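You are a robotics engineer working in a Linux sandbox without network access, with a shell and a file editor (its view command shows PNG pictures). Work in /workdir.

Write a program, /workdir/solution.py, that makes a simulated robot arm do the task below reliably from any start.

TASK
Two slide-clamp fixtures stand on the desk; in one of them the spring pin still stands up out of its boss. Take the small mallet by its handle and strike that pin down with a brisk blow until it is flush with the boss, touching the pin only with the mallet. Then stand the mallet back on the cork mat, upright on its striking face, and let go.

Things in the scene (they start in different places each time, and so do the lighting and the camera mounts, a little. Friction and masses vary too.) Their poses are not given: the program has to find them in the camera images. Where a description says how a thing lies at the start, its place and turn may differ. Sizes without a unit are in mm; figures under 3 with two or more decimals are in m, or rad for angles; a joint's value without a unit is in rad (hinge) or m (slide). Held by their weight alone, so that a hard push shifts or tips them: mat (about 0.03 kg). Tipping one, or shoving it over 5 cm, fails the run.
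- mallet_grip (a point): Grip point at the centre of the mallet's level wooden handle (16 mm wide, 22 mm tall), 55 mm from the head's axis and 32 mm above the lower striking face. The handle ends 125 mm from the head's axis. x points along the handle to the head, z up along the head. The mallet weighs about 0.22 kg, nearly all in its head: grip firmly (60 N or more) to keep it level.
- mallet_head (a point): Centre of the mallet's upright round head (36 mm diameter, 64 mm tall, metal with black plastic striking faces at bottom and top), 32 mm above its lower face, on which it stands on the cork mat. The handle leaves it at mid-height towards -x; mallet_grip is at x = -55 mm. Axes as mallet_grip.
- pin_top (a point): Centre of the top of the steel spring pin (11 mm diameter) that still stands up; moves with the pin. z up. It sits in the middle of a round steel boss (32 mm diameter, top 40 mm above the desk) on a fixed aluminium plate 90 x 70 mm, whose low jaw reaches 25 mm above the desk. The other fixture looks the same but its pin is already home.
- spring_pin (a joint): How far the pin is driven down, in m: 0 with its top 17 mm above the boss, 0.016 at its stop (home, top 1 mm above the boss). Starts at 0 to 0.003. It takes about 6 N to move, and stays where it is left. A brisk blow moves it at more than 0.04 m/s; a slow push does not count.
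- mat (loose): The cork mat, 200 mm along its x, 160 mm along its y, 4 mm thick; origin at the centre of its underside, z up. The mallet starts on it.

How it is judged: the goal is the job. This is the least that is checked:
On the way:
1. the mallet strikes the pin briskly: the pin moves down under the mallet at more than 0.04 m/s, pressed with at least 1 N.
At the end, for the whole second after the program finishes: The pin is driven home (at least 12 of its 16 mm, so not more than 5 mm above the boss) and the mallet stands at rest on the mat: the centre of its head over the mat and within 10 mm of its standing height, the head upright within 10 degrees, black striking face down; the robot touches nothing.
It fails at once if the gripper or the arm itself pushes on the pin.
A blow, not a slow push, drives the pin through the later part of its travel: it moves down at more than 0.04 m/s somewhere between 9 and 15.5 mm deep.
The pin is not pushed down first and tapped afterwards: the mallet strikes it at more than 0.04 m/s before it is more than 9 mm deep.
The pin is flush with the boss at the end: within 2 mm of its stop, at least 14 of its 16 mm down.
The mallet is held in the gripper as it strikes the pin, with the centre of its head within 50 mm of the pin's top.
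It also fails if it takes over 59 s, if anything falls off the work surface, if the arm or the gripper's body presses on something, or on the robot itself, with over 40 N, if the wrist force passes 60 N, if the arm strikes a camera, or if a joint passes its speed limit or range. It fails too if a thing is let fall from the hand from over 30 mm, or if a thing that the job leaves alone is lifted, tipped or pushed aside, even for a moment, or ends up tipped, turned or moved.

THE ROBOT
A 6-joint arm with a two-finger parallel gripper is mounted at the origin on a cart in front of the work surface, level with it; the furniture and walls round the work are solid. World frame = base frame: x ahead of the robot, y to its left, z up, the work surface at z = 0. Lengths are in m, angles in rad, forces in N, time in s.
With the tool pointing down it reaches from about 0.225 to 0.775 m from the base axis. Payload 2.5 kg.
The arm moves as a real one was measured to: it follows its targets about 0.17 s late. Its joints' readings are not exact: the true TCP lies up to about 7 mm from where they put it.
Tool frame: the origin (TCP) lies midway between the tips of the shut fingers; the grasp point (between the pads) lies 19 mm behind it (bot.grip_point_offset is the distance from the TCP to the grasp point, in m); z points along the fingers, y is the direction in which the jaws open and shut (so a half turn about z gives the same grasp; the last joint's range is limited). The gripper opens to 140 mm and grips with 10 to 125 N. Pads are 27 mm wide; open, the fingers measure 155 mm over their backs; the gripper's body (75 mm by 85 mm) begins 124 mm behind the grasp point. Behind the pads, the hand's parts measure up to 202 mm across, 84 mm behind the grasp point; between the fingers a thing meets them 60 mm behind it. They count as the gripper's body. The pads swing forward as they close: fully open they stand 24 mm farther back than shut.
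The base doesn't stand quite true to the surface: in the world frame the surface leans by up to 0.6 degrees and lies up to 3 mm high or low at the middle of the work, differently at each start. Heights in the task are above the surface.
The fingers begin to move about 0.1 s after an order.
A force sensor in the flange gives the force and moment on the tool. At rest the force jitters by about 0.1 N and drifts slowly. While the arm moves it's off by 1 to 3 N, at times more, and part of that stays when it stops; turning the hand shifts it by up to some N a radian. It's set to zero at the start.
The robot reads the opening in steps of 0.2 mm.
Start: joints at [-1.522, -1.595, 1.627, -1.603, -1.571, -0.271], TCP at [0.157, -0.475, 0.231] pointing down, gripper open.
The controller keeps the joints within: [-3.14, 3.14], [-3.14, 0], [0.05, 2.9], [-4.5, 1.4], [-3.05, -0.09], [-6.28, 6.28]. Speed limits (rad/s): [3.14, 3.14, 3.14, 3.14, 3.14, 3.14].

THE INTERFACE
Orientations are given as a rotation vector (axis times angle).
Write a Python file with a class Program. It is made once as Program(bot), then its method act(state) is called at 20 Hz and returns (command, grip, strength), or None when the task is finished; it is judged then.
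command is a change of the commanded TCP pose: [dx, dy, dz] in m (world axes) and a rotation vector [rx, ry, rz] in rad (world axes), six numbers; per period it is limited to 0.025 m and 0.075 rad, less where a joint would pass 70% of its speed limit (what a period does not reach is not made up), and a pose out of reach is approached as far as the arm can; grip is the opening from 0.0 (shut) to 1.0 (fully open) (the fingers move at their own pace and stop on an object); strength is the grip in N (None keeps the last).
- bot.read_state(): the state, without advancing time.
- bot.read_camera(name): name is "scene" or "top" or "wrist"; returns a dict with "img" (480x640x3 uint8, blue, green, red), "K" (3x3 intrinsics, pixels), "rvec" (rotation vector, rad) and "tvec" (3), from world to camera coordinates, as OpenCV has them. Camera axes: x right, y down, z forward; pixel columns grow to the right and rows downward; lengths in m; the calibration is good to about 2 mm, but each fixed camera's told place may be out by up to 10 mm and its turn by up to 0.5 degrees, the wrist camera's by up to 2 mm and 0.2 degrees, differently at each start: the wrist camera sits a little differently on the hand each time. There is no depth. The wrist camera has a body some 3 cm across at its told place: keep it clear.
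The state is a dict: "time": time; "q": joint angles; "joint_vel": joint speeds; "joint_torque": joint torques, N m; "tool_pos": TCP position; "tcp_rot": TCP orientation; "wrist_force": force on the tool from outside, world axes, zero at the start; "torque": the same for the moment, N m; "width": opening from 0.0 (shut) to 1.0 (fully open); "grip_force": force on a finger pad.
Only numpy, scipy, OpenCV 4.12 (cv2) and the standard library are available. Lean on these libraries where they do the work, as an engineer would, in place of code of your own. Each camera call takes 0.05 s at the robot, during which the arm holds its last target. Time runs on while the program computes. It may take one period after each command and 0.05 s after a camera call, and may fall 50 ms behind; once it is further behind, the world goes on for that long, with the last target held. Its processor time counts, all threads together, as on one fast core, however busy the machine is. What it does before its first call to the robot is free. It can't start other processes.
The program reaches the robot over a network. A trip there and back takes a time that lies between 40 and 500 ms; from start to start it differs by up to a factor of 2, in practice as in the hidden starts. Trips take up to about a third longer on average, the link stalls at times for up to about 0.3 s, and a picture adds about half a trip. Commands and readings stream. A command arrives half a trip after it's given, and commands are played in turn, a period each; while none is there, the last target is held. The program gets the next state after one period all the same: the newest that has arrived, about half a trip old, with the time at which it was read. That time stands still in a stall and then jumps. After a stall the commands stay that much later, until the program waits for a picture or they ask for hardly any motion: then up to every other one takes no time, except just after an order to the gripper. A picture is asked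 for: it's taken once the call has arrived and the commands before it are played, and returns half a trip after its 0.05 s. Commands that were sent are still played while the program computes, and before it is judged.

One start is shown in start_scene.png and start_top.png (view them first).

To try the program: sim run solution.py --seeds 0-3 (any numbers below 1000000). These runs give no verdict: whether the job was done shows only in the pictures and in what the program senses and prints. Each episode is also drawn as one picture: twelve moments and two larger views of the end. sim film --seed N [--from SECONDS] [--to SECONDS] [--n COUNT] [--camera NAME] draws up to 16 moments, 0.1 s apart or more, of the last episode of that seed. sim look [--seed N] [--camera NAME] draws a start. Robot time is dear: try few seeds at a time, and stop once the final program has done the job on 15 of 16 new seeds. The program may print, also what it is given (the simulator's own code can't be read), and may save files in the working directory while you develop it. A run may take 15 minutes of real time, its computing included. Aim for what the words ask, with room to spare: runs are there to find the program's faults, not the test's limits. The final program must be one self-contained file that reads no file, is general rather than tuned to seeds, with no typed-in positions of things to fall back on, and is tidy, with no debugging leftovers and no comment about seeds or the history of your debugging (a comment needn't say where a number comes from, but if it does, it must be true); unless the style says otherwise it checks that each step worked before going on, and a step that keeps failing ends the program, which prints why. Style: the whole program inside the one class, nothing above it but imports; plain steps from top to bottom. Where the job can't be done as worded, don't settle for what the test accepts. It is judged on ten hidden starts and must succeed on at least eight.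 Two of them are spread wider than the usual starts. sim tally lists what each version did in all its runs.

View /workdir/start_scene.png

View /workdir/start_top.png

```bash
cd /workdir; ls -la; sim --help; sim run --help; sim look --help; sim film --help; nproc; python3 -c "import cv2,scipy;print(cv2.__version__,scipy.__version__)"
```

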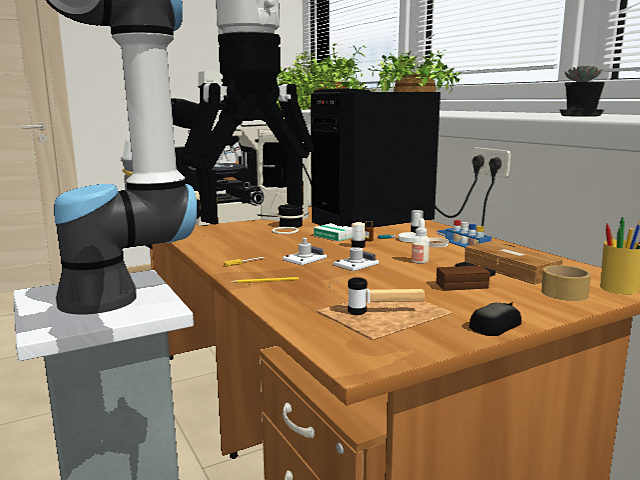

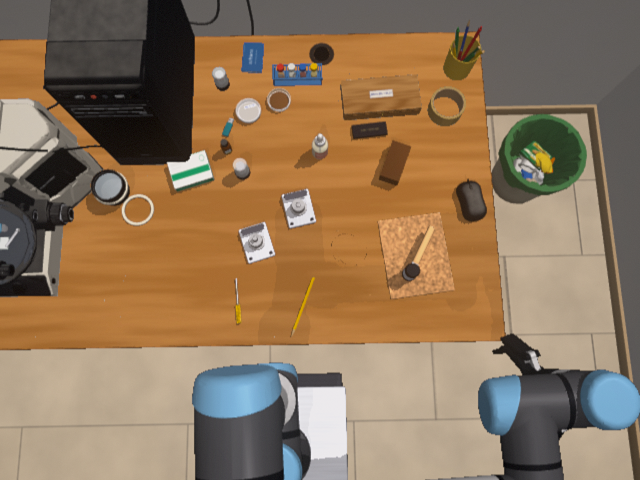

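```text
total 864
drwxr-xr-x  3 agent agent   4096 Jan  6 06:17 .
drwxr-xr-x 23 root  root    4096 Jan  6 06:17 ..
drwxr-xr-x  2 agent agent   4096 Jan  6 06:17 pics
-rw-r--r--  1 agent agent 480358 Jan  1  1970 start_scene.png
-rw-r--r--  1 agent agent 388734 Jan  1  1970 start_top.png
usage: sim [-h] {run,look,film,tally} ...

positional arguments:
  {run,look,film,tally}

options:
  -h, --help            show this help message and exit
usage: sim run [-h] [--seeds SEEDS] [--film] program

positional arguments:
  program

options:
  -h, --help     show this help message and exit
  --seeds SEEDS
  --film
usage: sim look [-h] [--seed SEED] [--camera CAMERA]

options:
  -h, --help       show this help message and exit
  --seed SEED
  --camera CAMERA
usage: sim film [-h] [--seed SEED] [--from START] [--to STOP] [--n N]
                [--camera CAMERA]

options:
  -h, --help       show this help message and exit
  --seed SEED
  --from START
  --to STOP
  --n N
  --camera CAMERA
4
4.12.0 1.16.1
```

```bash
cd /workdir; for s in 1 2 3 4 5 6; do sim look --seed $s --camera top; done; sim look --seed 1 --camera wrist; ls pics; sim tally
```

```text
picture: /workdir/pics/look_1.png
picture: /workdir/pics/look_2.png
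picture: /workdir/pics/look_3.png
picture: /workdir/pics/look_4.png
picture: /workdir/pics/look_5.png
picture: /workdir/pics/look_6.png
picture: /workdir/pics/look_7.png
look_1.png
look_2.png
look_3.png
look_4.png
look_5.png
look_6.png
look_7.png
no runs yet
```

```bash
cd /workdir; python3 -c "
import cv2,numpy as np
im=[cv2.imread(f'pics/look_{i}.png') for i in range(1,8)]
print([i.shape for i in im])
cv2.imwrite('m.png',np.vstack([np.hstack(im[0:3]),np.hstack(im[3:6])]))"
```

View /workdir/m.png

View /workdir/pics/look_7.png

```text
[(480, 640, 3), (480, 640, 3), (480, 640, 3), (480, 640, 3), (480, 640, 3), (480, 640, 3), (480, 640, 3)]
```

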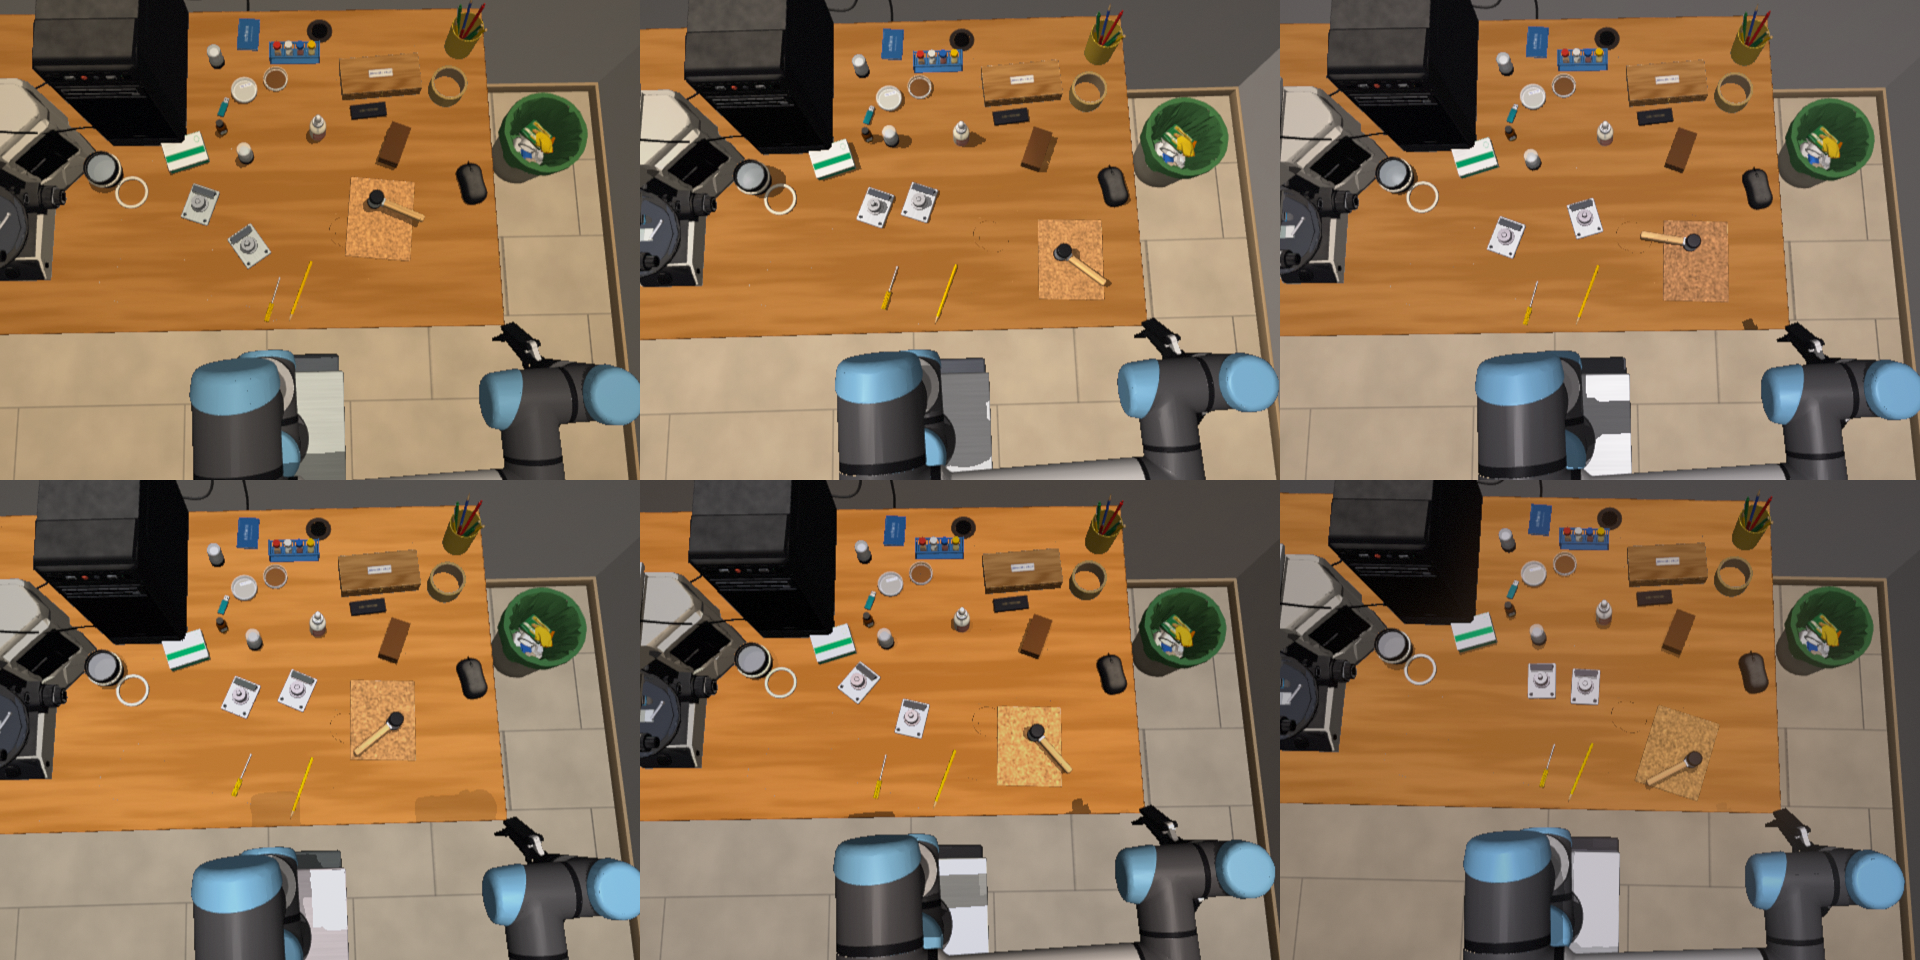

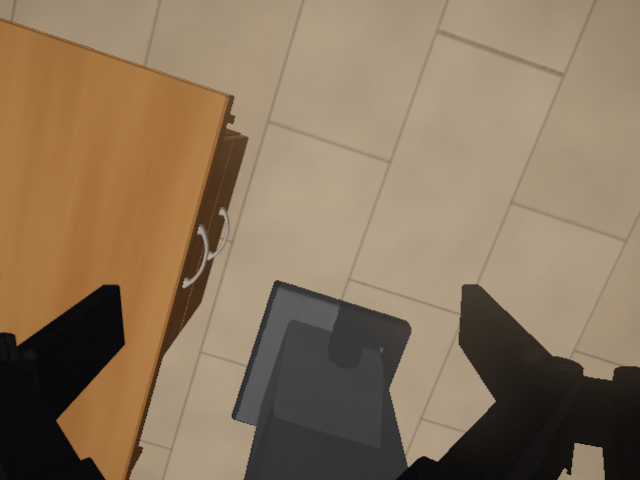

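```bash
cd /workdir; mkdir -p dev data; cat > dev/probe0.py <<'E'
import numpy as np, cv2, pickle
from scipy.spatial.transform import Rotation as R
class Program:
    def __init__(s,bot):
        s.bot=bot; np.set_printoptions(precision=4,suppress=True)
        st=bot.read_state(); print(st, bot.grip_point_offset)
        out={'st':st}
        for n in ['top','scene','wrist']:
            c=bot.read_camera(n); out[n]=c
            Rc=R.from_rotvec(np.ravel(c['rvec'])).as_matrix(); p=-Rc.T@np.ravel(c['tvec'])
            print(n,c['K'],p,Rc.T, bot.read_state()['time'])
        Rt=R.from_rotvec(st['tcp_rot']).as_matrix()
        print(Rt); print('cam in tool',Rt.T@(p-st['tool_pos']),Rt.T@Rc.T)
        pickle.dump(out,open('data/p0.pkl','wb'))
    def act(s,st): return None
E
sim run dev/probe0.py --seeds 1
```

```text
seed 1: ran (1.82 s)
  peaks (forces smoothed over 0.04 s; joint_speed as a share of its limit): {'wrist_N': 0.02, 'joint_speed': 0.0}
  printed:
    {'time': 0.0, 'q': array([-1.5223, -1.5945,  1.6272, -1.6035, -1.5708, -0.2713]), 'joint_vel': array([-0.0002,  0.0003, -0.0018,  0.    ,  0.0019,  0.0016]), 'joint_torque': array([  0.2195, -22.7828, -23.6655,  -2.6354,   0.0405,   0.0201]), 'tool_pos': array([ 0.1572, -0.4747,  0.2312]), 'tcp_rot': array([ 2.5468, -1.8394,  0.    ]), 'wrist_force': array([0., 0., 0.]), 'torque': array([0.0083, 0.0055, 0.0031]), 'grip_force': 0.0, 'width': 1.0003499999999999} 0.0188
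    top [[559.8018   0.     316.4667]
     [  0.     559.8018 241.9065]
     [  0.       0.       1.    ]] [ 0.2424 -0.084   1.3522] [[-0.0189 -0.988   0.1534]
     [-0.9998  0.0184 -0.0046]
     [ 0.0017 -0.1535 -0.9882]] 0.125
    scene [[550.1593   0.     315.1566]
     [  0.     550.1593 238.545 ]
     [  0.       0.       1.    ]] [-0.0924 -1.1199  0.3801] [[ 0.8705 -0.1364  0.473 ]
     [-0.4921 -0.2218  0.8418]
     [-0.0099 -0.9655 -0.2602]] 0.2917
    wrist [[508.0556   0.     318.9666]
     [  0.     508.0556 245.6575]
     [  0.       0.       1.    ]] [ 0.1702 -0.5486  0.4543] [[-0.9493 -0.3067 -0.0689]
     [-0.3144  0.9256  0.2107]
     [-0.0009  0.2216 -0.9751]] 0.4833
    [[ 0.3144 -0.9493 -0.    ]
     [-0.9493 -0.3144 -0.    ]
     [ 0.      0.     -1.    ]]
    cam in tool [ 0.0743  0.0109 -0.2231] [[ 0.     -0.9751 -0.2216]
     [ 1.      0.0002 -0.0009]
     [ 0.0009 -0.2216  0.9751]]
1 run
```

```bash
cd /workdir; for s in $(seq 7 24); do sim look --seed $s --camera top >/dev/null; done; ls pics; python3 -c "
import cv2,numpy as np
ids=list(range(1,7))+list(range(8,26))
im=[cv2.resize(cv2.imread(f'pics/look_{i}.png')[110:350,140:520],None,fx=1.3,fy=1.3) for i in ids]
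cv2.imwrite('m.png',np.vstack([np.hstack(im[i:i+4]) for i in range(0,24,4)]))"
```

View /workdir/m.png

```text
look_1.png
look_10.png
look_11.png
look_12.png
look_13.png
look_14.png
look_15.png
look_16.png
look_17.png
look_18.png
look_19.png
look_2.png
look_20.png
look_21.png
look_22.png
look_23.png
look_24.png
look_25.png
look_3.png
look_4.png
look_5.png
look_6.png
look_7.png
look_8.png
look_9.png
```

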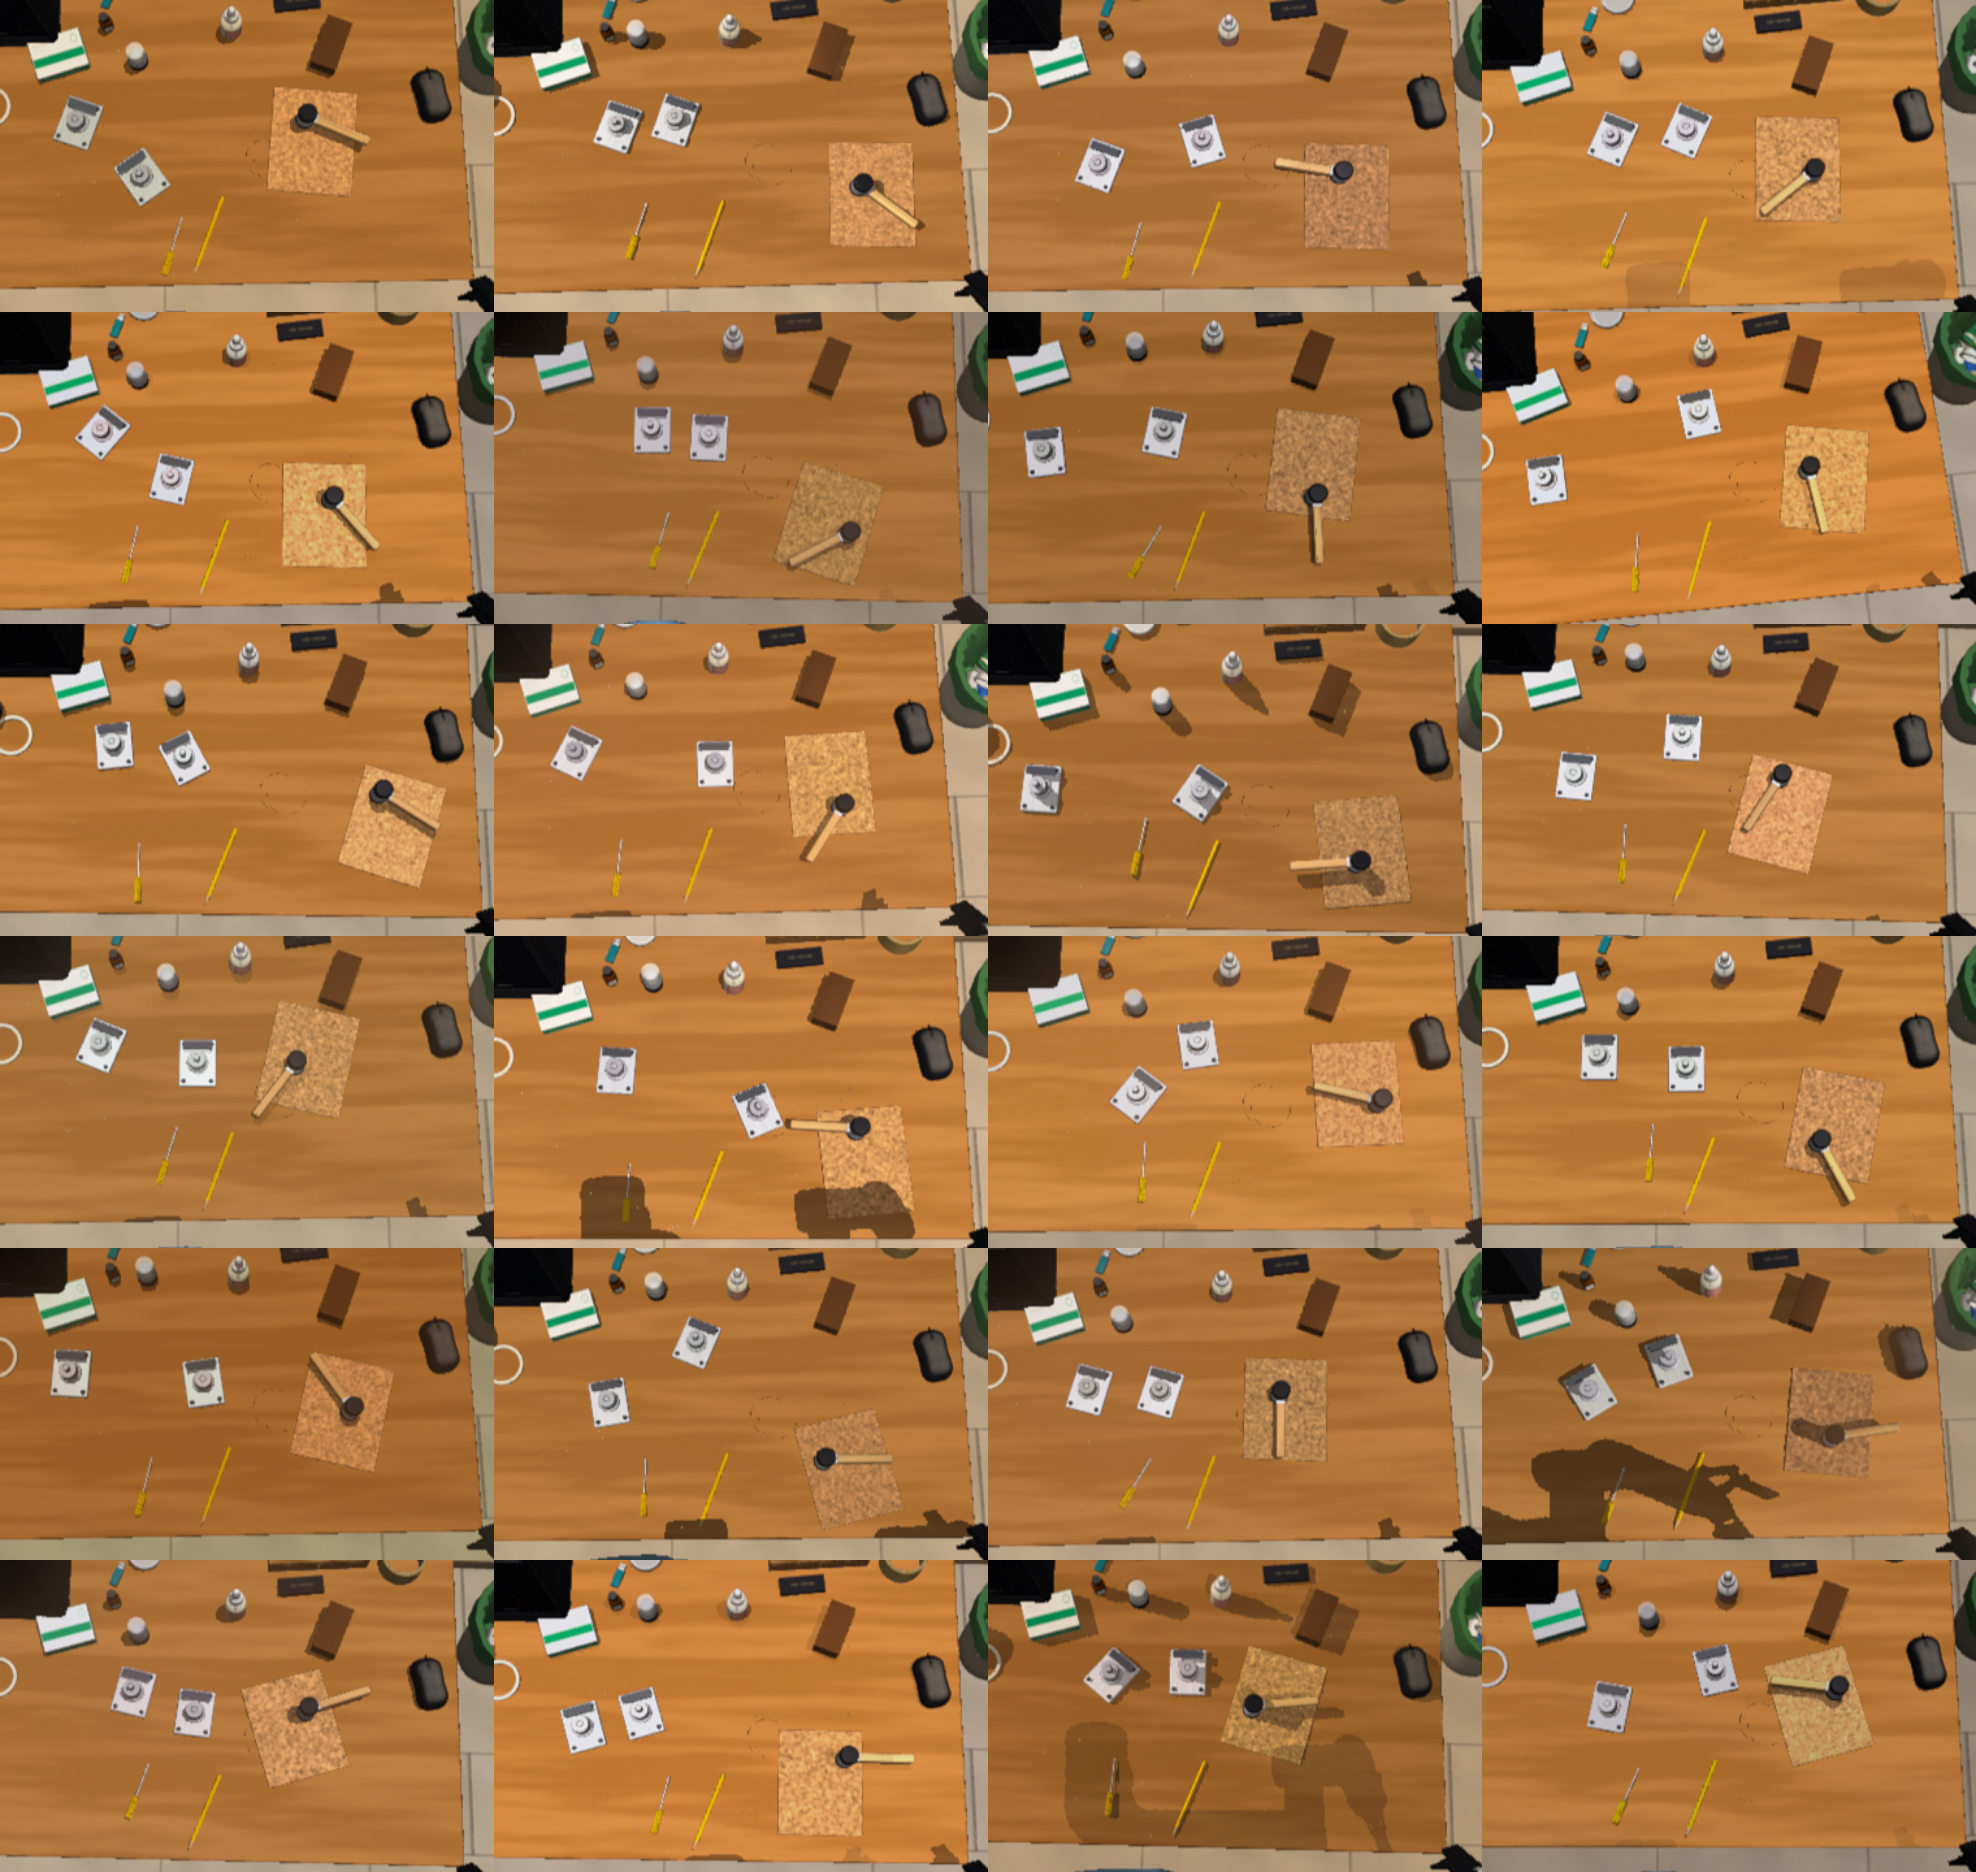

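```bash
cd /workdir; cat > dev/coarse.py <<'E'
import numpy as np, cv2, pickle
from scipy.spatial.transform import Rotation as R
from scipy import ndimage
class C:
    def project(self, cam, pts):
        p = np.asarray(pts, float) @ cam["R"].T + cam["t"]
        p = p @ cam["K"].T
        return p[..., :2] / p[..., 2:]
    def sample(self, cam, pts):
        uv = self.project(cam, pts).astype(np.float32)
        flat = uv.reshape(-1, uv.shape[-2], 2)
        out = cv2.remap(cam["img"], flat, None, cv2.INTER_LINEAR, borderMode=cv2.BORDER_REPLICATE)
        return out.reshape(uv.shape[:-1] + (3,))
    def plan_view(self, cam, z):
        x, y = np.meshgrid(np.arange(0.2, 0.8, 0.0025), np.arange(-0.6, 0.6, 0.0025), indexing="ij")
        grid = np.dstack([x, y, np.full_like(x, z)])
        return self.sample(cam, grid), grid
    def fixtures(self, cam):
        img, grid = self.plan_view(cam, 0.012)
        b, g, r = cv2.split(img + 1)
        grey = np.clip((b / r - 0.5) / 0.25, 0, 1) * (img.max(2) > 45) - 3 * (g > 1.3 * r)
        grey = grey.astype(np.float32)
        u, v = np.mgrid[-26:27, -26:27] * 0.0025
        turns = np.radians(np.arange(-90, 90, 10))
        scores = []
        for a in turns:
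            out = np.maximum(abs(u*np.cos(a) + v*np.sin(a)) - 0.045, abs(v*np.cos(a) - u*np.sin(a)) - 0.035)
            inner, rim = out < -0.002, (out > 0.003) & (out < 0.011)
            scores.append(cv2.filter2D(grey, -1, (inner / inner.sum() - rim / rim.sum()).astype(np.float32)))
        score, best = np.max(scores, 0), np.argmax(scores, 0)
        found = []
        for _ in range(3):
            i = np.unravel_index(score.argmax(), score.shape)
            found.append((grid[i], turns[best[i]], score[i]))
            score[np.linalg.norm(grid - grid[i], axis=2) < 0.06] = -1
        return found
    def mallet(self, cam):
        img, grid = self.plan_view(cam, 0.068)
        red = np.log(img[..., 2] + 10)
        rough = abs(red - cv2.medianBlur(red, 5))
        rough = cv2.medianBlur(np.clip(cv2.blur(rough,(3,3)) * 2000, 0, 255).astype(np.uint8), 31)
        rad = np.hypot(*np.mgrid[-12:13, -12:13]) * 0.0025
        warm = cv2.GaussianBlur(img[..., 2] - img[..., 0], (0, 0), 0.7)
        dark = cv2.dilate(cv2.GaussianBlur(img[..., 2], (0, 0), 0.7), (rad < 0.013).astype(np.uint8))
        ring = ((rad > 0.022) & (rad < 0.03)).astype(np.float32)
        around = cv2.filter2D(img[..., 2], -1, ring / ring.sum())
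        disc = (rad < 0.016).astype(np.float32)
        w_in = cv2.filter2D(warm, -1, disc / disc.sum()); w_out = cv2.filter2D(warm, -1, ring / ring.sum())
        score = np.clip(1 - dark / (around+1), 0, 1) * np.clip(w_out - np.maximum(w_in,0), 0, None) / (around+20) * np.minimum(rough, 40) / 40
        i = np.unravel_index(score.argmax(), score.shape)
        head = grid[i]; s1 = score[i]
        score[np.linalg.norm(grid - head, axis=2) < 0.03] = 0
        a = np.radians(np.arange(0, 360, 2))[:, None, None]
        along = np.linspace(0.03, 0.12, 25)[None, None, :]
        side = np.array([-0.014,-0.004, 0, 0.004,0.014])[None, :, None]
        pts = np.stack([head[0] - along*np.cos(a) - side*np.sin(a), head[1] - along*np.sin(a) + side*np.cos(a), 0.047 + 0*(a+along+side)], -1)
        c = np.log(self.sample(cam, pts) + 10)
        mid = c[:, 1:4].mean(1)
        l = np.linalg.norm(np.mean(mid - c[:, 0], 1),axis=-1); r = np.linalg.norm(np.mean(mid - c[:, 4], 1),axis=-1)
        ridge = np.minimum((mid - c[:, 0])[..., :2].mean((1,2)), (mid - c[:, 4])[..., :2].mean((1,2))) + 0.25*(2*mid - c[:,0]-c[:,4])[..., :2].mean((1,2))
        k = ridge.argmax(); far = abs((np.arange(180)-k+90)%180-90) > 10
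        return head, a[k,0,0], s1, score.max(), ridge[k], ridge[far].max()
def mk(c):
    return dict(img=c['img'].astype(np.float32),K=np.array(c['K']),R=R.from_rotvec(np.ravel(c['rvec'])).as_matrix(),t=np.ravel(c['tvec']))
if __name__=='__main__':
    import time
    np.set_printoptions(precision=3,suppress=True)
    c0=pickle.load(open('data/p0.pkl','rb'))['top']; s=C(); ims=[]
    for i in list(range(1,7))+list(range(8,26)):
        c0['img']=im=cv2.imread(f'pics/look_{i}.png'); cam=mk(c0); t=time.time()
        f=s.fixtures(cam); m=s.mallet(cam)
        print(i,[round(float(x[2]),2) for x in f],f[0][0][:2],f[1][0][:2],m[0][:2],np.array(m[1:]),round(time.time()-t,2))
        P=lambda p:tuple(int(round(v)) for v in s.project(cam,p))
        for x in f[:2]: cv2.circle(im,P(x[0]),3,(0,0,255),-1)
        cv2.line(im,P(m[0]),P(m[0]-[.125*np.cos(m[1]),.125*np.sin(m[1]),.021]),(255,0,0),1)
        ims.append(im[110:350,140:520])
    cv2.imwrite('m.png',np.vstack([np.hstack(ims[i:i+4]) for i in range(0,24,4)]))
E
python3 dev/coarse.py
```

View /workdir/m.png

```text
1 [1.08, 1.0, 0.99] [ 0.793 -0.553] [0.55  0.192] [0.8   0.485] [0.07  0.518 0.41  0.351 0.295] 0.49
2 [1.04, 1.0, 1.0] [ 0.8  -0.56] [0.54  0.107] [0.72  0.405] [4.643 0.422 0.408 0.318 0.234] 0.49
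3 [1.0, 0.99, 0.93] [0.468 0.13 ] [ 0.51  -0.063] [0.71 0.38] [4.782 0.364 0.352 0.517 0.312] 0.56
4 [1.05, 1.0, 0.99] [ 0.743 -0.54 ] [0.515 0.095] [0.8   0.532] [1.361 0.441 0.437 0.536 0.13 ] 0.41
5 [1.07, 1.01, 1.0] [ 0.743 -0.543] [0.69  0.215] [0.673 0.36 ] [5.027 0.458 0.454 0.502 0.397] 0.45
6 [1.0, 0.98, 0.92] [0.555 0.042] [ 0.54  -0.063] [0.8   0.445] [6.248 0.477 0.36  0.324 0.29 ] 0.48
8 [2.06, 1.58, 1.0] [ 0.678 -0.598] [ 0.793 -0.543] [0.8 0.5] [0.07  0.493 0.415 0.32  0.307] 0.43
9 [1.8, 1.4, 1.0] [ 0.695 -0.598] [ 0.793 -0.518] [0.633 0.387] [5.131 0.46  0.457 0.583 0.403] 0.36
10 [0.99, 0.98, 0.92] [ 0.525 -0.005] [0.55  0.125] [0.73  0.375] [4.573 0.419 0.417 0.314 0.258] 0.36
11 [1.8, 1.28, 1.0] [ 0.673 -0.598] [ 0.793 -0.548] [ 0.425 -0.305] [5.725 0.276 0.252 0.638 0.049] 0.37
12 [1.0, 0.99, 0.93] [ 0.458 -0.058] [0.47 0.24] [0.753 0.425] [3.595 0.393 0.391 0.271 0.257] 0.37
13 [1.0, 0.98, 0.96] [0.493 0.162] [ 0.563 -0.038] [0.8   0.452] [1.885 0.448 0.417 0.501 0.414] 0.38
14 [1.0, 1.0, 0.94] [ 0.538 -0.03 ] [0.575 0.15 ] [0.8   0.472] [1.92  0.253 0.226 0.275 0.274] 0.37
15 [1.0, 0.99, 0.94] [ 0.445 -0.153] [0.525 0.11 ] [0.69 0.38] [4.677 0.367 0.366 0.438 0.431] 0.38
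16 [1.0, 1.0, 0.97] [0.48  0.057] [ 0.573 -0.055] [0.8   0.475] [5.48  0.298 0.188 0.309 0.277] 0.4
17 [1.0, 0.99, 0.94] [ 0.525 -0.043] [0.55 0.12] [0.688 0.345] [4.992 0.424 0.419 0.447 0.343] 0.4
18 [1.0, 0.99, 0.94] [ 0.523 -0.043] [0.545 0.207] [0.8   0.477] [1.92  0.344 0.225 0.35  0.324] 0.43
19 [0.99, 0.98, 0.87] [0.488 0.122] [ 0.6  -0.04] [0.745 0.407] [6.039 0.392 0.377 0.306 0.234] 0.4
20 [1.02, 0.99, 0.99] [ 0.743 -0.54 ] [0.513 0.15 ] [ 0.493 -0.203] [0.035 0.314 0.29  0.345 0.122] 0.36
21 [1.16, 1.0, 1.0] [ 0.793 -0.555] [0.508 0.135] [0.705 0.405] [5.411 0.324 0.317 0.519 0.454] 0.49
22 [1.01, 1.0, 0.98] [ 0.713 -0.543] [ 0.488 -0.025] [ 0.485 -0.233] [1.885 0.242 0.22  0.641 0.091] 0.46
23 [0.98, 0.98, 0.91] [0.465 0.172] [0.49  0.065] [0.675 0.35 ] [5.027 0.429 0.417 0.465 0.372] 0.46
24 [1.19, 1.0, 0.99] [ 0.65 -0.6 ] [0.563 0.107] [0.8   0.452] [2.409 0.487 0.389 0.279 0.273] 0.44
25 [1.02, 1.0, 1.0] [0.713 0.22 ] [0.503 0.1  ] [0.8  0.45] [5.271 0.522 0.448 0.418 0.341] 0.39
```

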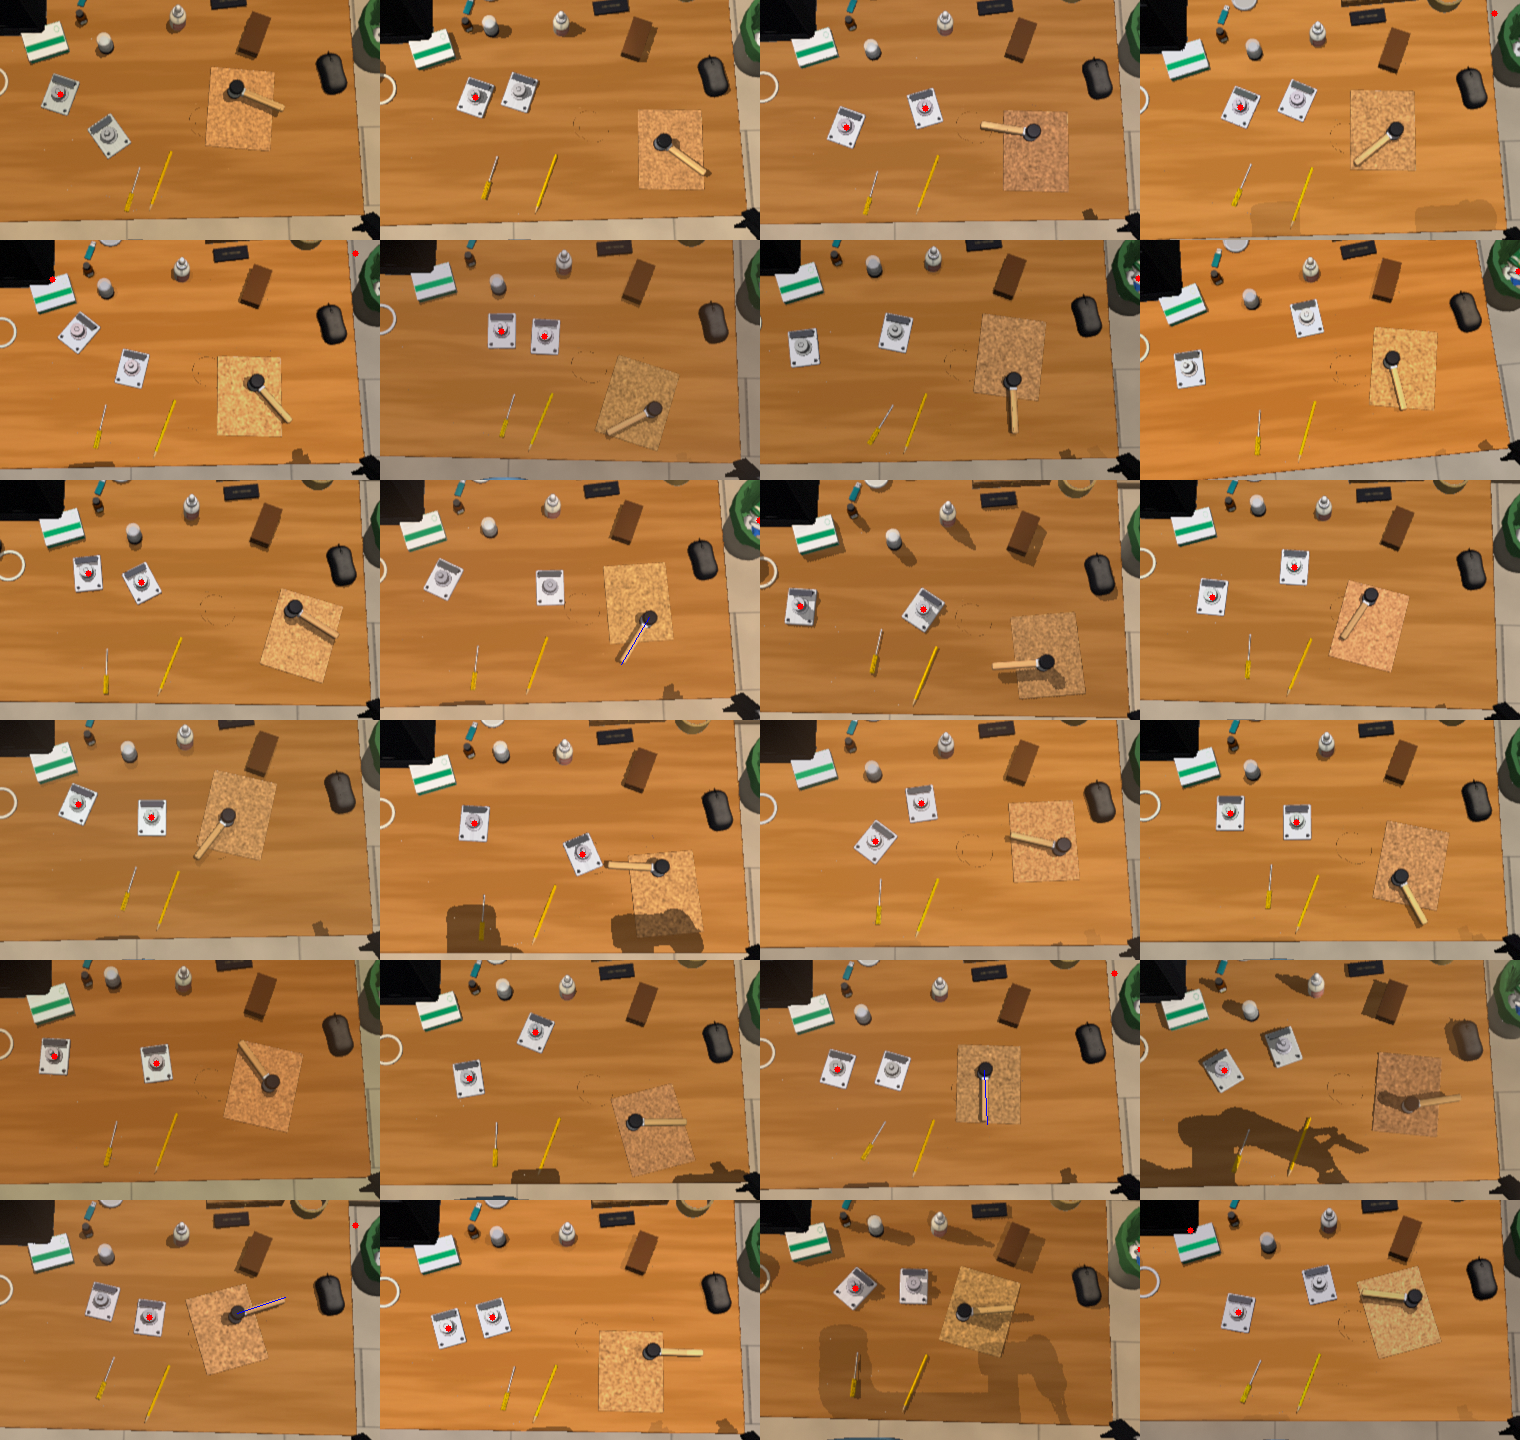

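```bash
cd /workdir; python3 - <<'E'
s=open('dev/coarse.py').read()
s=s.replace('''    def fixtures(self, cam):''','''    def woody(self, img):
        b, g, r = cv2.split(img + 1)
        return ((b < 0.66 * r) & (g > 0.4 * r) & (g < 0.92 * r) & (r > 35)).astype(np.float32)
    def fixtures(self, cam):''')
s=s.replace('''        grey = np.clip((b / r - 0.5) / 0.25, 0, 1) * (img.max(2) > 45) - 3 * (g > 1.3 * r)
        grey = grey.astype(np.float32)
''','''        wood = self.woody(img)
        grey = ((b > 0.66 * r) & (r > 45)).astype(np.float32) - 3 * (g > 1.3 * r).astype(np.float32)
''')
s=s.replace("scores.append(cv2.filter2D(grey, -1, (inner / inner.sum() - rim / rim.sum()).astype(np.float32)))","scores.append(cv2.filter2D(grey, -1, inner / inner.sum()) + cv2.filter2D(wood, -1, rim / rim.sum()) - 1)")
a=s.index("        rad = np.hypot"); b=s.index("        i = np.unravel_index(score.argmax(), score.shape)\n        head")
s=s[:a]+'''        rad = np.hypot(*np.mgrid[-16:17, -16:17]) * 0.0025
        disc, ring = rad < 0.016, (rad > 0.023) & (rad < 0.04)
        mean = lambda im, k: cv2.filter2D(im, -1, k / k.sum())
        darker = 1 - mean(img[..., 2], disc) / (mean(img[..., 2], ring) + 1)
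        score = np.clip(darker, 0, 0.6) / 0.6 * mean(self.woody(img), ring) ** 3 * np.minimum(rough, 40) / 40
        score *= np.clip(mean((img[..., 0]+1) / (img[..., 2]+1), disc) / 0.6, 0, 1)
'''+s[b:]
open('dev/coarse.py','w').write(s)
E
python3 dev/coarse.py
```

View /workdir/m.png

```text
1 [1.0, 0.99, 0.53] [0.55  0.192] [0.445 0.072] [ 0.54  -0.233] [1.257 1.    0.537 0.393 0.082] 0.64
2 [1.0, 1.0, 0.66] [0.54  0.107] [ 0.55 -0.  ] [ 0.413 -0.335] [0.977 1.    0.581 0.399 0.056] 0.6
3 [1.0, 0.99, 0.64] [0.468 0.13 ] [ 0.51  -0.063] [ 0.438 -0.31 ] [4.468 0.994 0.566 0.677 0.049] 0.61
4 [1.0, 0.99, 0.66] [0.515 0.095] [ 0.53  -0.045] [ 0.44  -0.273] [5.306 1.    0.589 0.344 0.076] 0.69
5 [1.0, 0.98, 0.56] [0.553 0.147] [0.463 0.017] [ 0.41  -0.275] [0.768 0.825 0.593 0.44  0.097] 0.59
6 [1.0, 0.97, 0.64] [0.555 0.042] [ 0.54  -0.063] [ 0.35 -0.31] [5.131 0.995 0.531 0.285 0.039] 0.54
8 [1.0, 1.0, 0.62] [0.55 0.01] [0.518 0.232] [ 0.418 -0.265] [0.07  1.    0.554 0.815 0.08 ] 0.6
9 [1.0, 0.99, 0.73] [0.465 0.217] [ 0.585 -0.068] [ 0.465 -0.268] [0.244 0.91  0.617 0.36  0.07 ] 0.61
10 [0.98, 0.98, 0.73] [ 0.523 -0.005] [0.55  0.125] [ 0.443 -0.363] [1.082 0.994 0.581 0.128 0.085] 0.6
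11 [1.0, 0.99, 0.66] [0.538 0.185] [ 0.513 -0.075] [ 0.42  -0.303] [5.725 1.    0.502 0.604 0.041] 0.58
12 [1.0, 0.99, 0.58] [ 0.458 -0.058] [0.47 0.24] [ 0.318 -0.335] [4.712 1.    0.57  0.664 0.054] 0.58
13 [0.99, 0.98, 0.64] [0.493 0.162] [ 0.563 -0.038] [ 0.475 -0.218] [4.328 1.    0.589 0.076 0.055] 0.69
14 [1.0, 1.0, 0.82] [ 0.538 -0.03 ] [0.575 0.15 ] [ 0.52  -0.213] [5.55  1.    0.309 0.267 0.073] 0.62
15 [1.0, 0.99, 0.56] [ 0.445 -0.153] [0.525 0.11 ] [ 0.4   -0.328] [4.573 1.    0.577 0.415 0.09 ] 0.63
16 [1.0, 1.0, 0.64] [0.478 0.057] [ 0.573 -0.055] [ 0.45 -0.38] [4.363 0.972 0.573 0.33  0.056] 0.7
17 [1.0, 0.98, 0.66] [ 0.525 -0.043] [0.55 0.12] [ 0.378 -0.28 ] [0.559 0.994 0.589 0.613 0.076] 0.65
18 [1.0, 0.99, 0.68] [ 0.523 -0.043] [0.545 0.207] [ 0.46  -0.305] [3.595 1.    0.631 0.283 0.069] 0.58
19 [0.99, 0.98, 0.66] [0.488 0.122] [ 0.6  -0.04] [ 0.365 -0.27 ] [1.641 1.    0.589 0.25  0.057] 0.59
20 [0.99, 0.99, 0.62] [0.505 0.017] [0.513 0.15 ] [ 0.488 -0.208] [6.248 1.    0.601 0.345 0.101] 0.65
21 [1.0, 1.0, 0.62] [0.508 0.135] [ 0.565 -0.01 ] [ 0.408 -0.305] [1.71  0.646 0.506 0.307 0.102] 0.6
22 [1.0, 0.98, 0.64] [ 0.488 -0.025] [0.53 0.09] [ 0.48  -0.233] [1.955 1.    0.555 0.563 0.069] 0.61
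23 [0.98, 0.97, 0.66] [0.465 0.172] [0.49  0.065] [ 0.39 -0.31] [1.606 0.967 0.593 0.818 0.054] 0.65
24 [1.0, 0.99, 0.64] [0.563 0.107] [ 0.565 -0.035] [ 0.488 -0.155] [1.71  1.    0.597 0.39  0.145] 0.85
25 [1.0, 1.0, 0.66] [0.503 0.1  ] [ 0.568 -0.1  ] [ 0.518 -0.318] [4.468 0.983 0.574 0.282 0.16 ] 0.73
```

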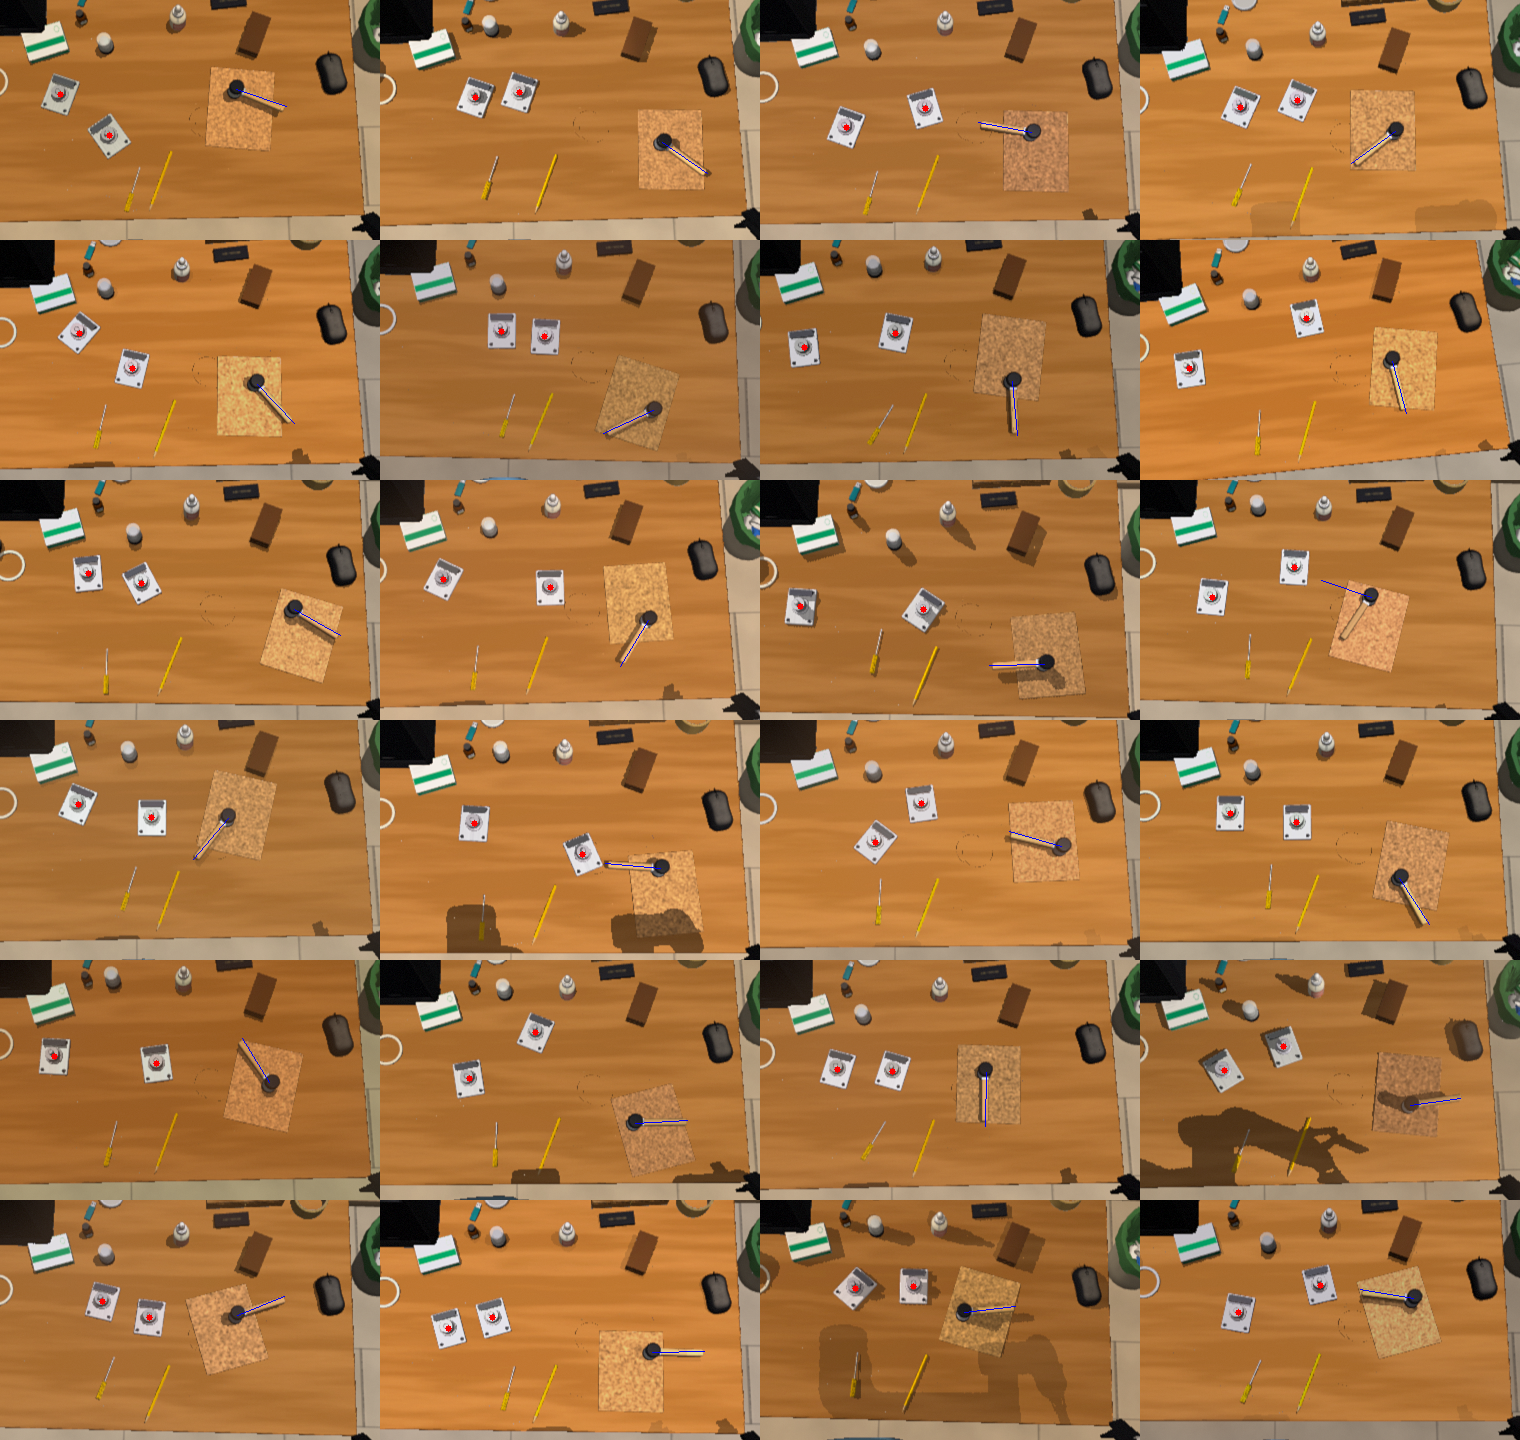

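```bash
cd /workdir; python3 - <<'E'
s=open('dev/coarse.py').read()
s=s[:s.index("if __name__")]
s+='''
class Program(C):
    def __init__(s,bot):
        s.bot=bot; s.state=bot.read_state(); s.pos=np.array(s.state['tool_pos']); s.rot=R.from_rotvec(s.state['tcp_rot'])
        s.grip=1.0; s.log=[]; s.shots=[]; s.steps=s.run(); np.set_printoptions(precision=4,suppress=True)
    def act(s,st):
        s.state=st; s.log.append((st,s.pos.copy()))
        c=next(s.steps,None)
        return None if c is None else (c,s.grip,60)
    def down(s,yaw): return R.from_euler('xz',[np.pi,yaw])
    def move(s,pos,yaw,speed=0.3):
        p0,r0=s.pos,s.rot; rv=(s.down(yaw)*r0.inv()).as_rotvec(); d=np.array(pos)-p0
        n=int(max(np.linalg.norm(d)/speed*1.5,np.linalg.norm(rv)/1.3*1.5,0.3)/0.05)+1
        u=np.linspace(0,1,n+1); u=u*u*(3-2*u)
        for du in np.diff(u):
            s.pos=s.pos+d*du; s.rot=R.from_rotvec(rv*du)*s.rot
            yield np.r_[d,rv]*du
        for i in range(12): yield np.zeros(6)
        print(round(s.state['time'],2),'err',s.state['tool_pos']-s.pos,s.state['q'])
    def shot(s,tag,name='wrist'):
        c=s.bot.read_camera(name); s.shots.append((tag,c,s.bot.read_state())); return mk(c)
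    def run(s):
        top=s.shot('top','top'); f=s.fixtures(top); m=s.mallet(top); print(f,m)
        h=m[0]
        yield from s.move([h[0]-0.05,h[1],0.2],0)
        s.shot('m0')
        for x in f[:2]:
            p=x[0]
            for dy in (-0.1,0.1):
                yield from s.move([p[0]-0.055,p[1]+dy,0.09],0)
                s.shot('f')
        yield from s.move([h[0]-0.05,h[1],0.15],0)
        yaw=(m[1]+np.pi)%(2*np.pi)-np.pi
        g=h[:2]-0.055*np.array([np.cos(yaw),np.sin(yaw)])
        yield from s.move([*g,0.1],yaw)
        s.shot('m1')
        pickle.dump((f,m,s.shots,s.log),open('data/p1_%d.pkl'%int(h[0]*1e4-h[1]*1e3),'wb'))
'''
open('dev/probe1.py','w').write(s)
E
sim run dev/probe1.py --seeds 12,20; ls data
```

```text
seed 12: ran (17.13 s, 0.15 s of it while the program computed)
  peaks (forces smoothed over 0.04 s; joint_speed as a share of its limit): {'wrist_N': 1.48, 'joint_speed': 0.43}
  printed:
    [(array([ 0.5925, -0.035 ,  0.012 ]), np.float64(0.0), np.float32(1.0)), (array([0.51  , 0.1675, 0.012 ]), np.float64(0.0), np.float32(0.9925926)), (array([0.65  , 0.4225, 0.012 ]), np.float64(-0.5235987755982988), np.float32(0.5488069))] (array([ 0.5075, -0.22  ,  0.068 ]), np.float64(4.328416544945937), np.float32(1.0), np.float32(0.42660537), np.float32(0.07844203), np.float32(0.05124609))
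    2.7 err [-0.0002 -0.0001  0.    ] [-0.7158 -1.5707  1.6835 -1.6836 -1.5708 -0.7151]
    4.55 err [-0. -0.  0.] [-0.4903 -1.3945  1.7803 -1.9566 -1.5708 -0.4904]
    6.38 err [-0. -0.  0.] [-0.1298 -1.4239  1.8153 -1.9622 -1.5708 -0.1298]
    7.6 err [ 0.0001 -0.      0.    ] [-0.1483 -1.6192  2.0219 -1.9735 -1.5708 -0.1483]
    9.45 err [-0. -0.  0.] [ 0.2747 -1.4556  1.8519 -1.9671 -1.5708  0.2747]
    12.73 err [-0.  0. -0.] [-0.7153 -1.5494  1.7917 -1.8131 -1.5708 -0.7153]
    15.62 err [-0.  0. -0.] [-0.5538 -1.4025  1.7626 -1.9309 -1.5708  1.4008]
seed 20: ran (18.24 s, 0.14 s of it while the program computed)
  peaks (forces smoothed over 0.04 s; joint_speed as a share of its limit): {'wrist_N': 1.08, 'joint_speed': 0.39}
  printed:
    [(array([0.5275, 0.115 , 0.012 ]), np.float64(0.5235987755982988), np.float32(1.0)), (array([ 0.5875, -0.035 ,  0.012 ]), np.float64(0.3490658503988659), np.float32(1.0)), (array([ 0.325, -0.6  ,  0.012]), np.float64(0.0), np.float32(0.54824567))] (array([ 0.4275, -0.335 ,  0.068 ]), np.float64(1.7453292519943295), np.float32(0.63274866), np.float32(0.5184436), np.float32(0.33333558), np.float32(0.08644593))
    2.14 err [-0.0001 -0.0001  0.    ] [-0.9948 -1.5777  1.6905 -1.6835 -1.5708 -0.994 ]
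    5.03 err [-0. -0. -0.] [-0.2557 -1.5875  1.9914 -1.9747 -1.5708 -0.2557]
    6.82 err [ 0. -0. -0.] [ 0.1659 -1.4759  1.8747 -1.9696 -1.5708  0.1659]
    9.36 err [-0.  0. -0.] [-0.4947 -1.4056  1.7937 -1.9589 -1.5708 -0.4946]
    11.15 err [ 0. -0. -0.] [-0.1311 -1.4354  1.8287 -1.9641 -1.5708 -0.131 ]
    14.09 err [ 0.  0. -0.] [-0.9945 -1.5565  1.799  -1.8132 -1.5708 -0.9945]
    16.75 err [-0.  0. -0.] [-0.9585 -1.3319  1.6756 -1.9144 -1.5708 -2.7037]
seed 12 drawn, picture: /workdir/pics/film_3_12.png
seed 20 drawn, picture: /workdir/pics/film_3_20.png
2 run
p0.pkl
p1_4610.pkl
p1_5295.pkl
```

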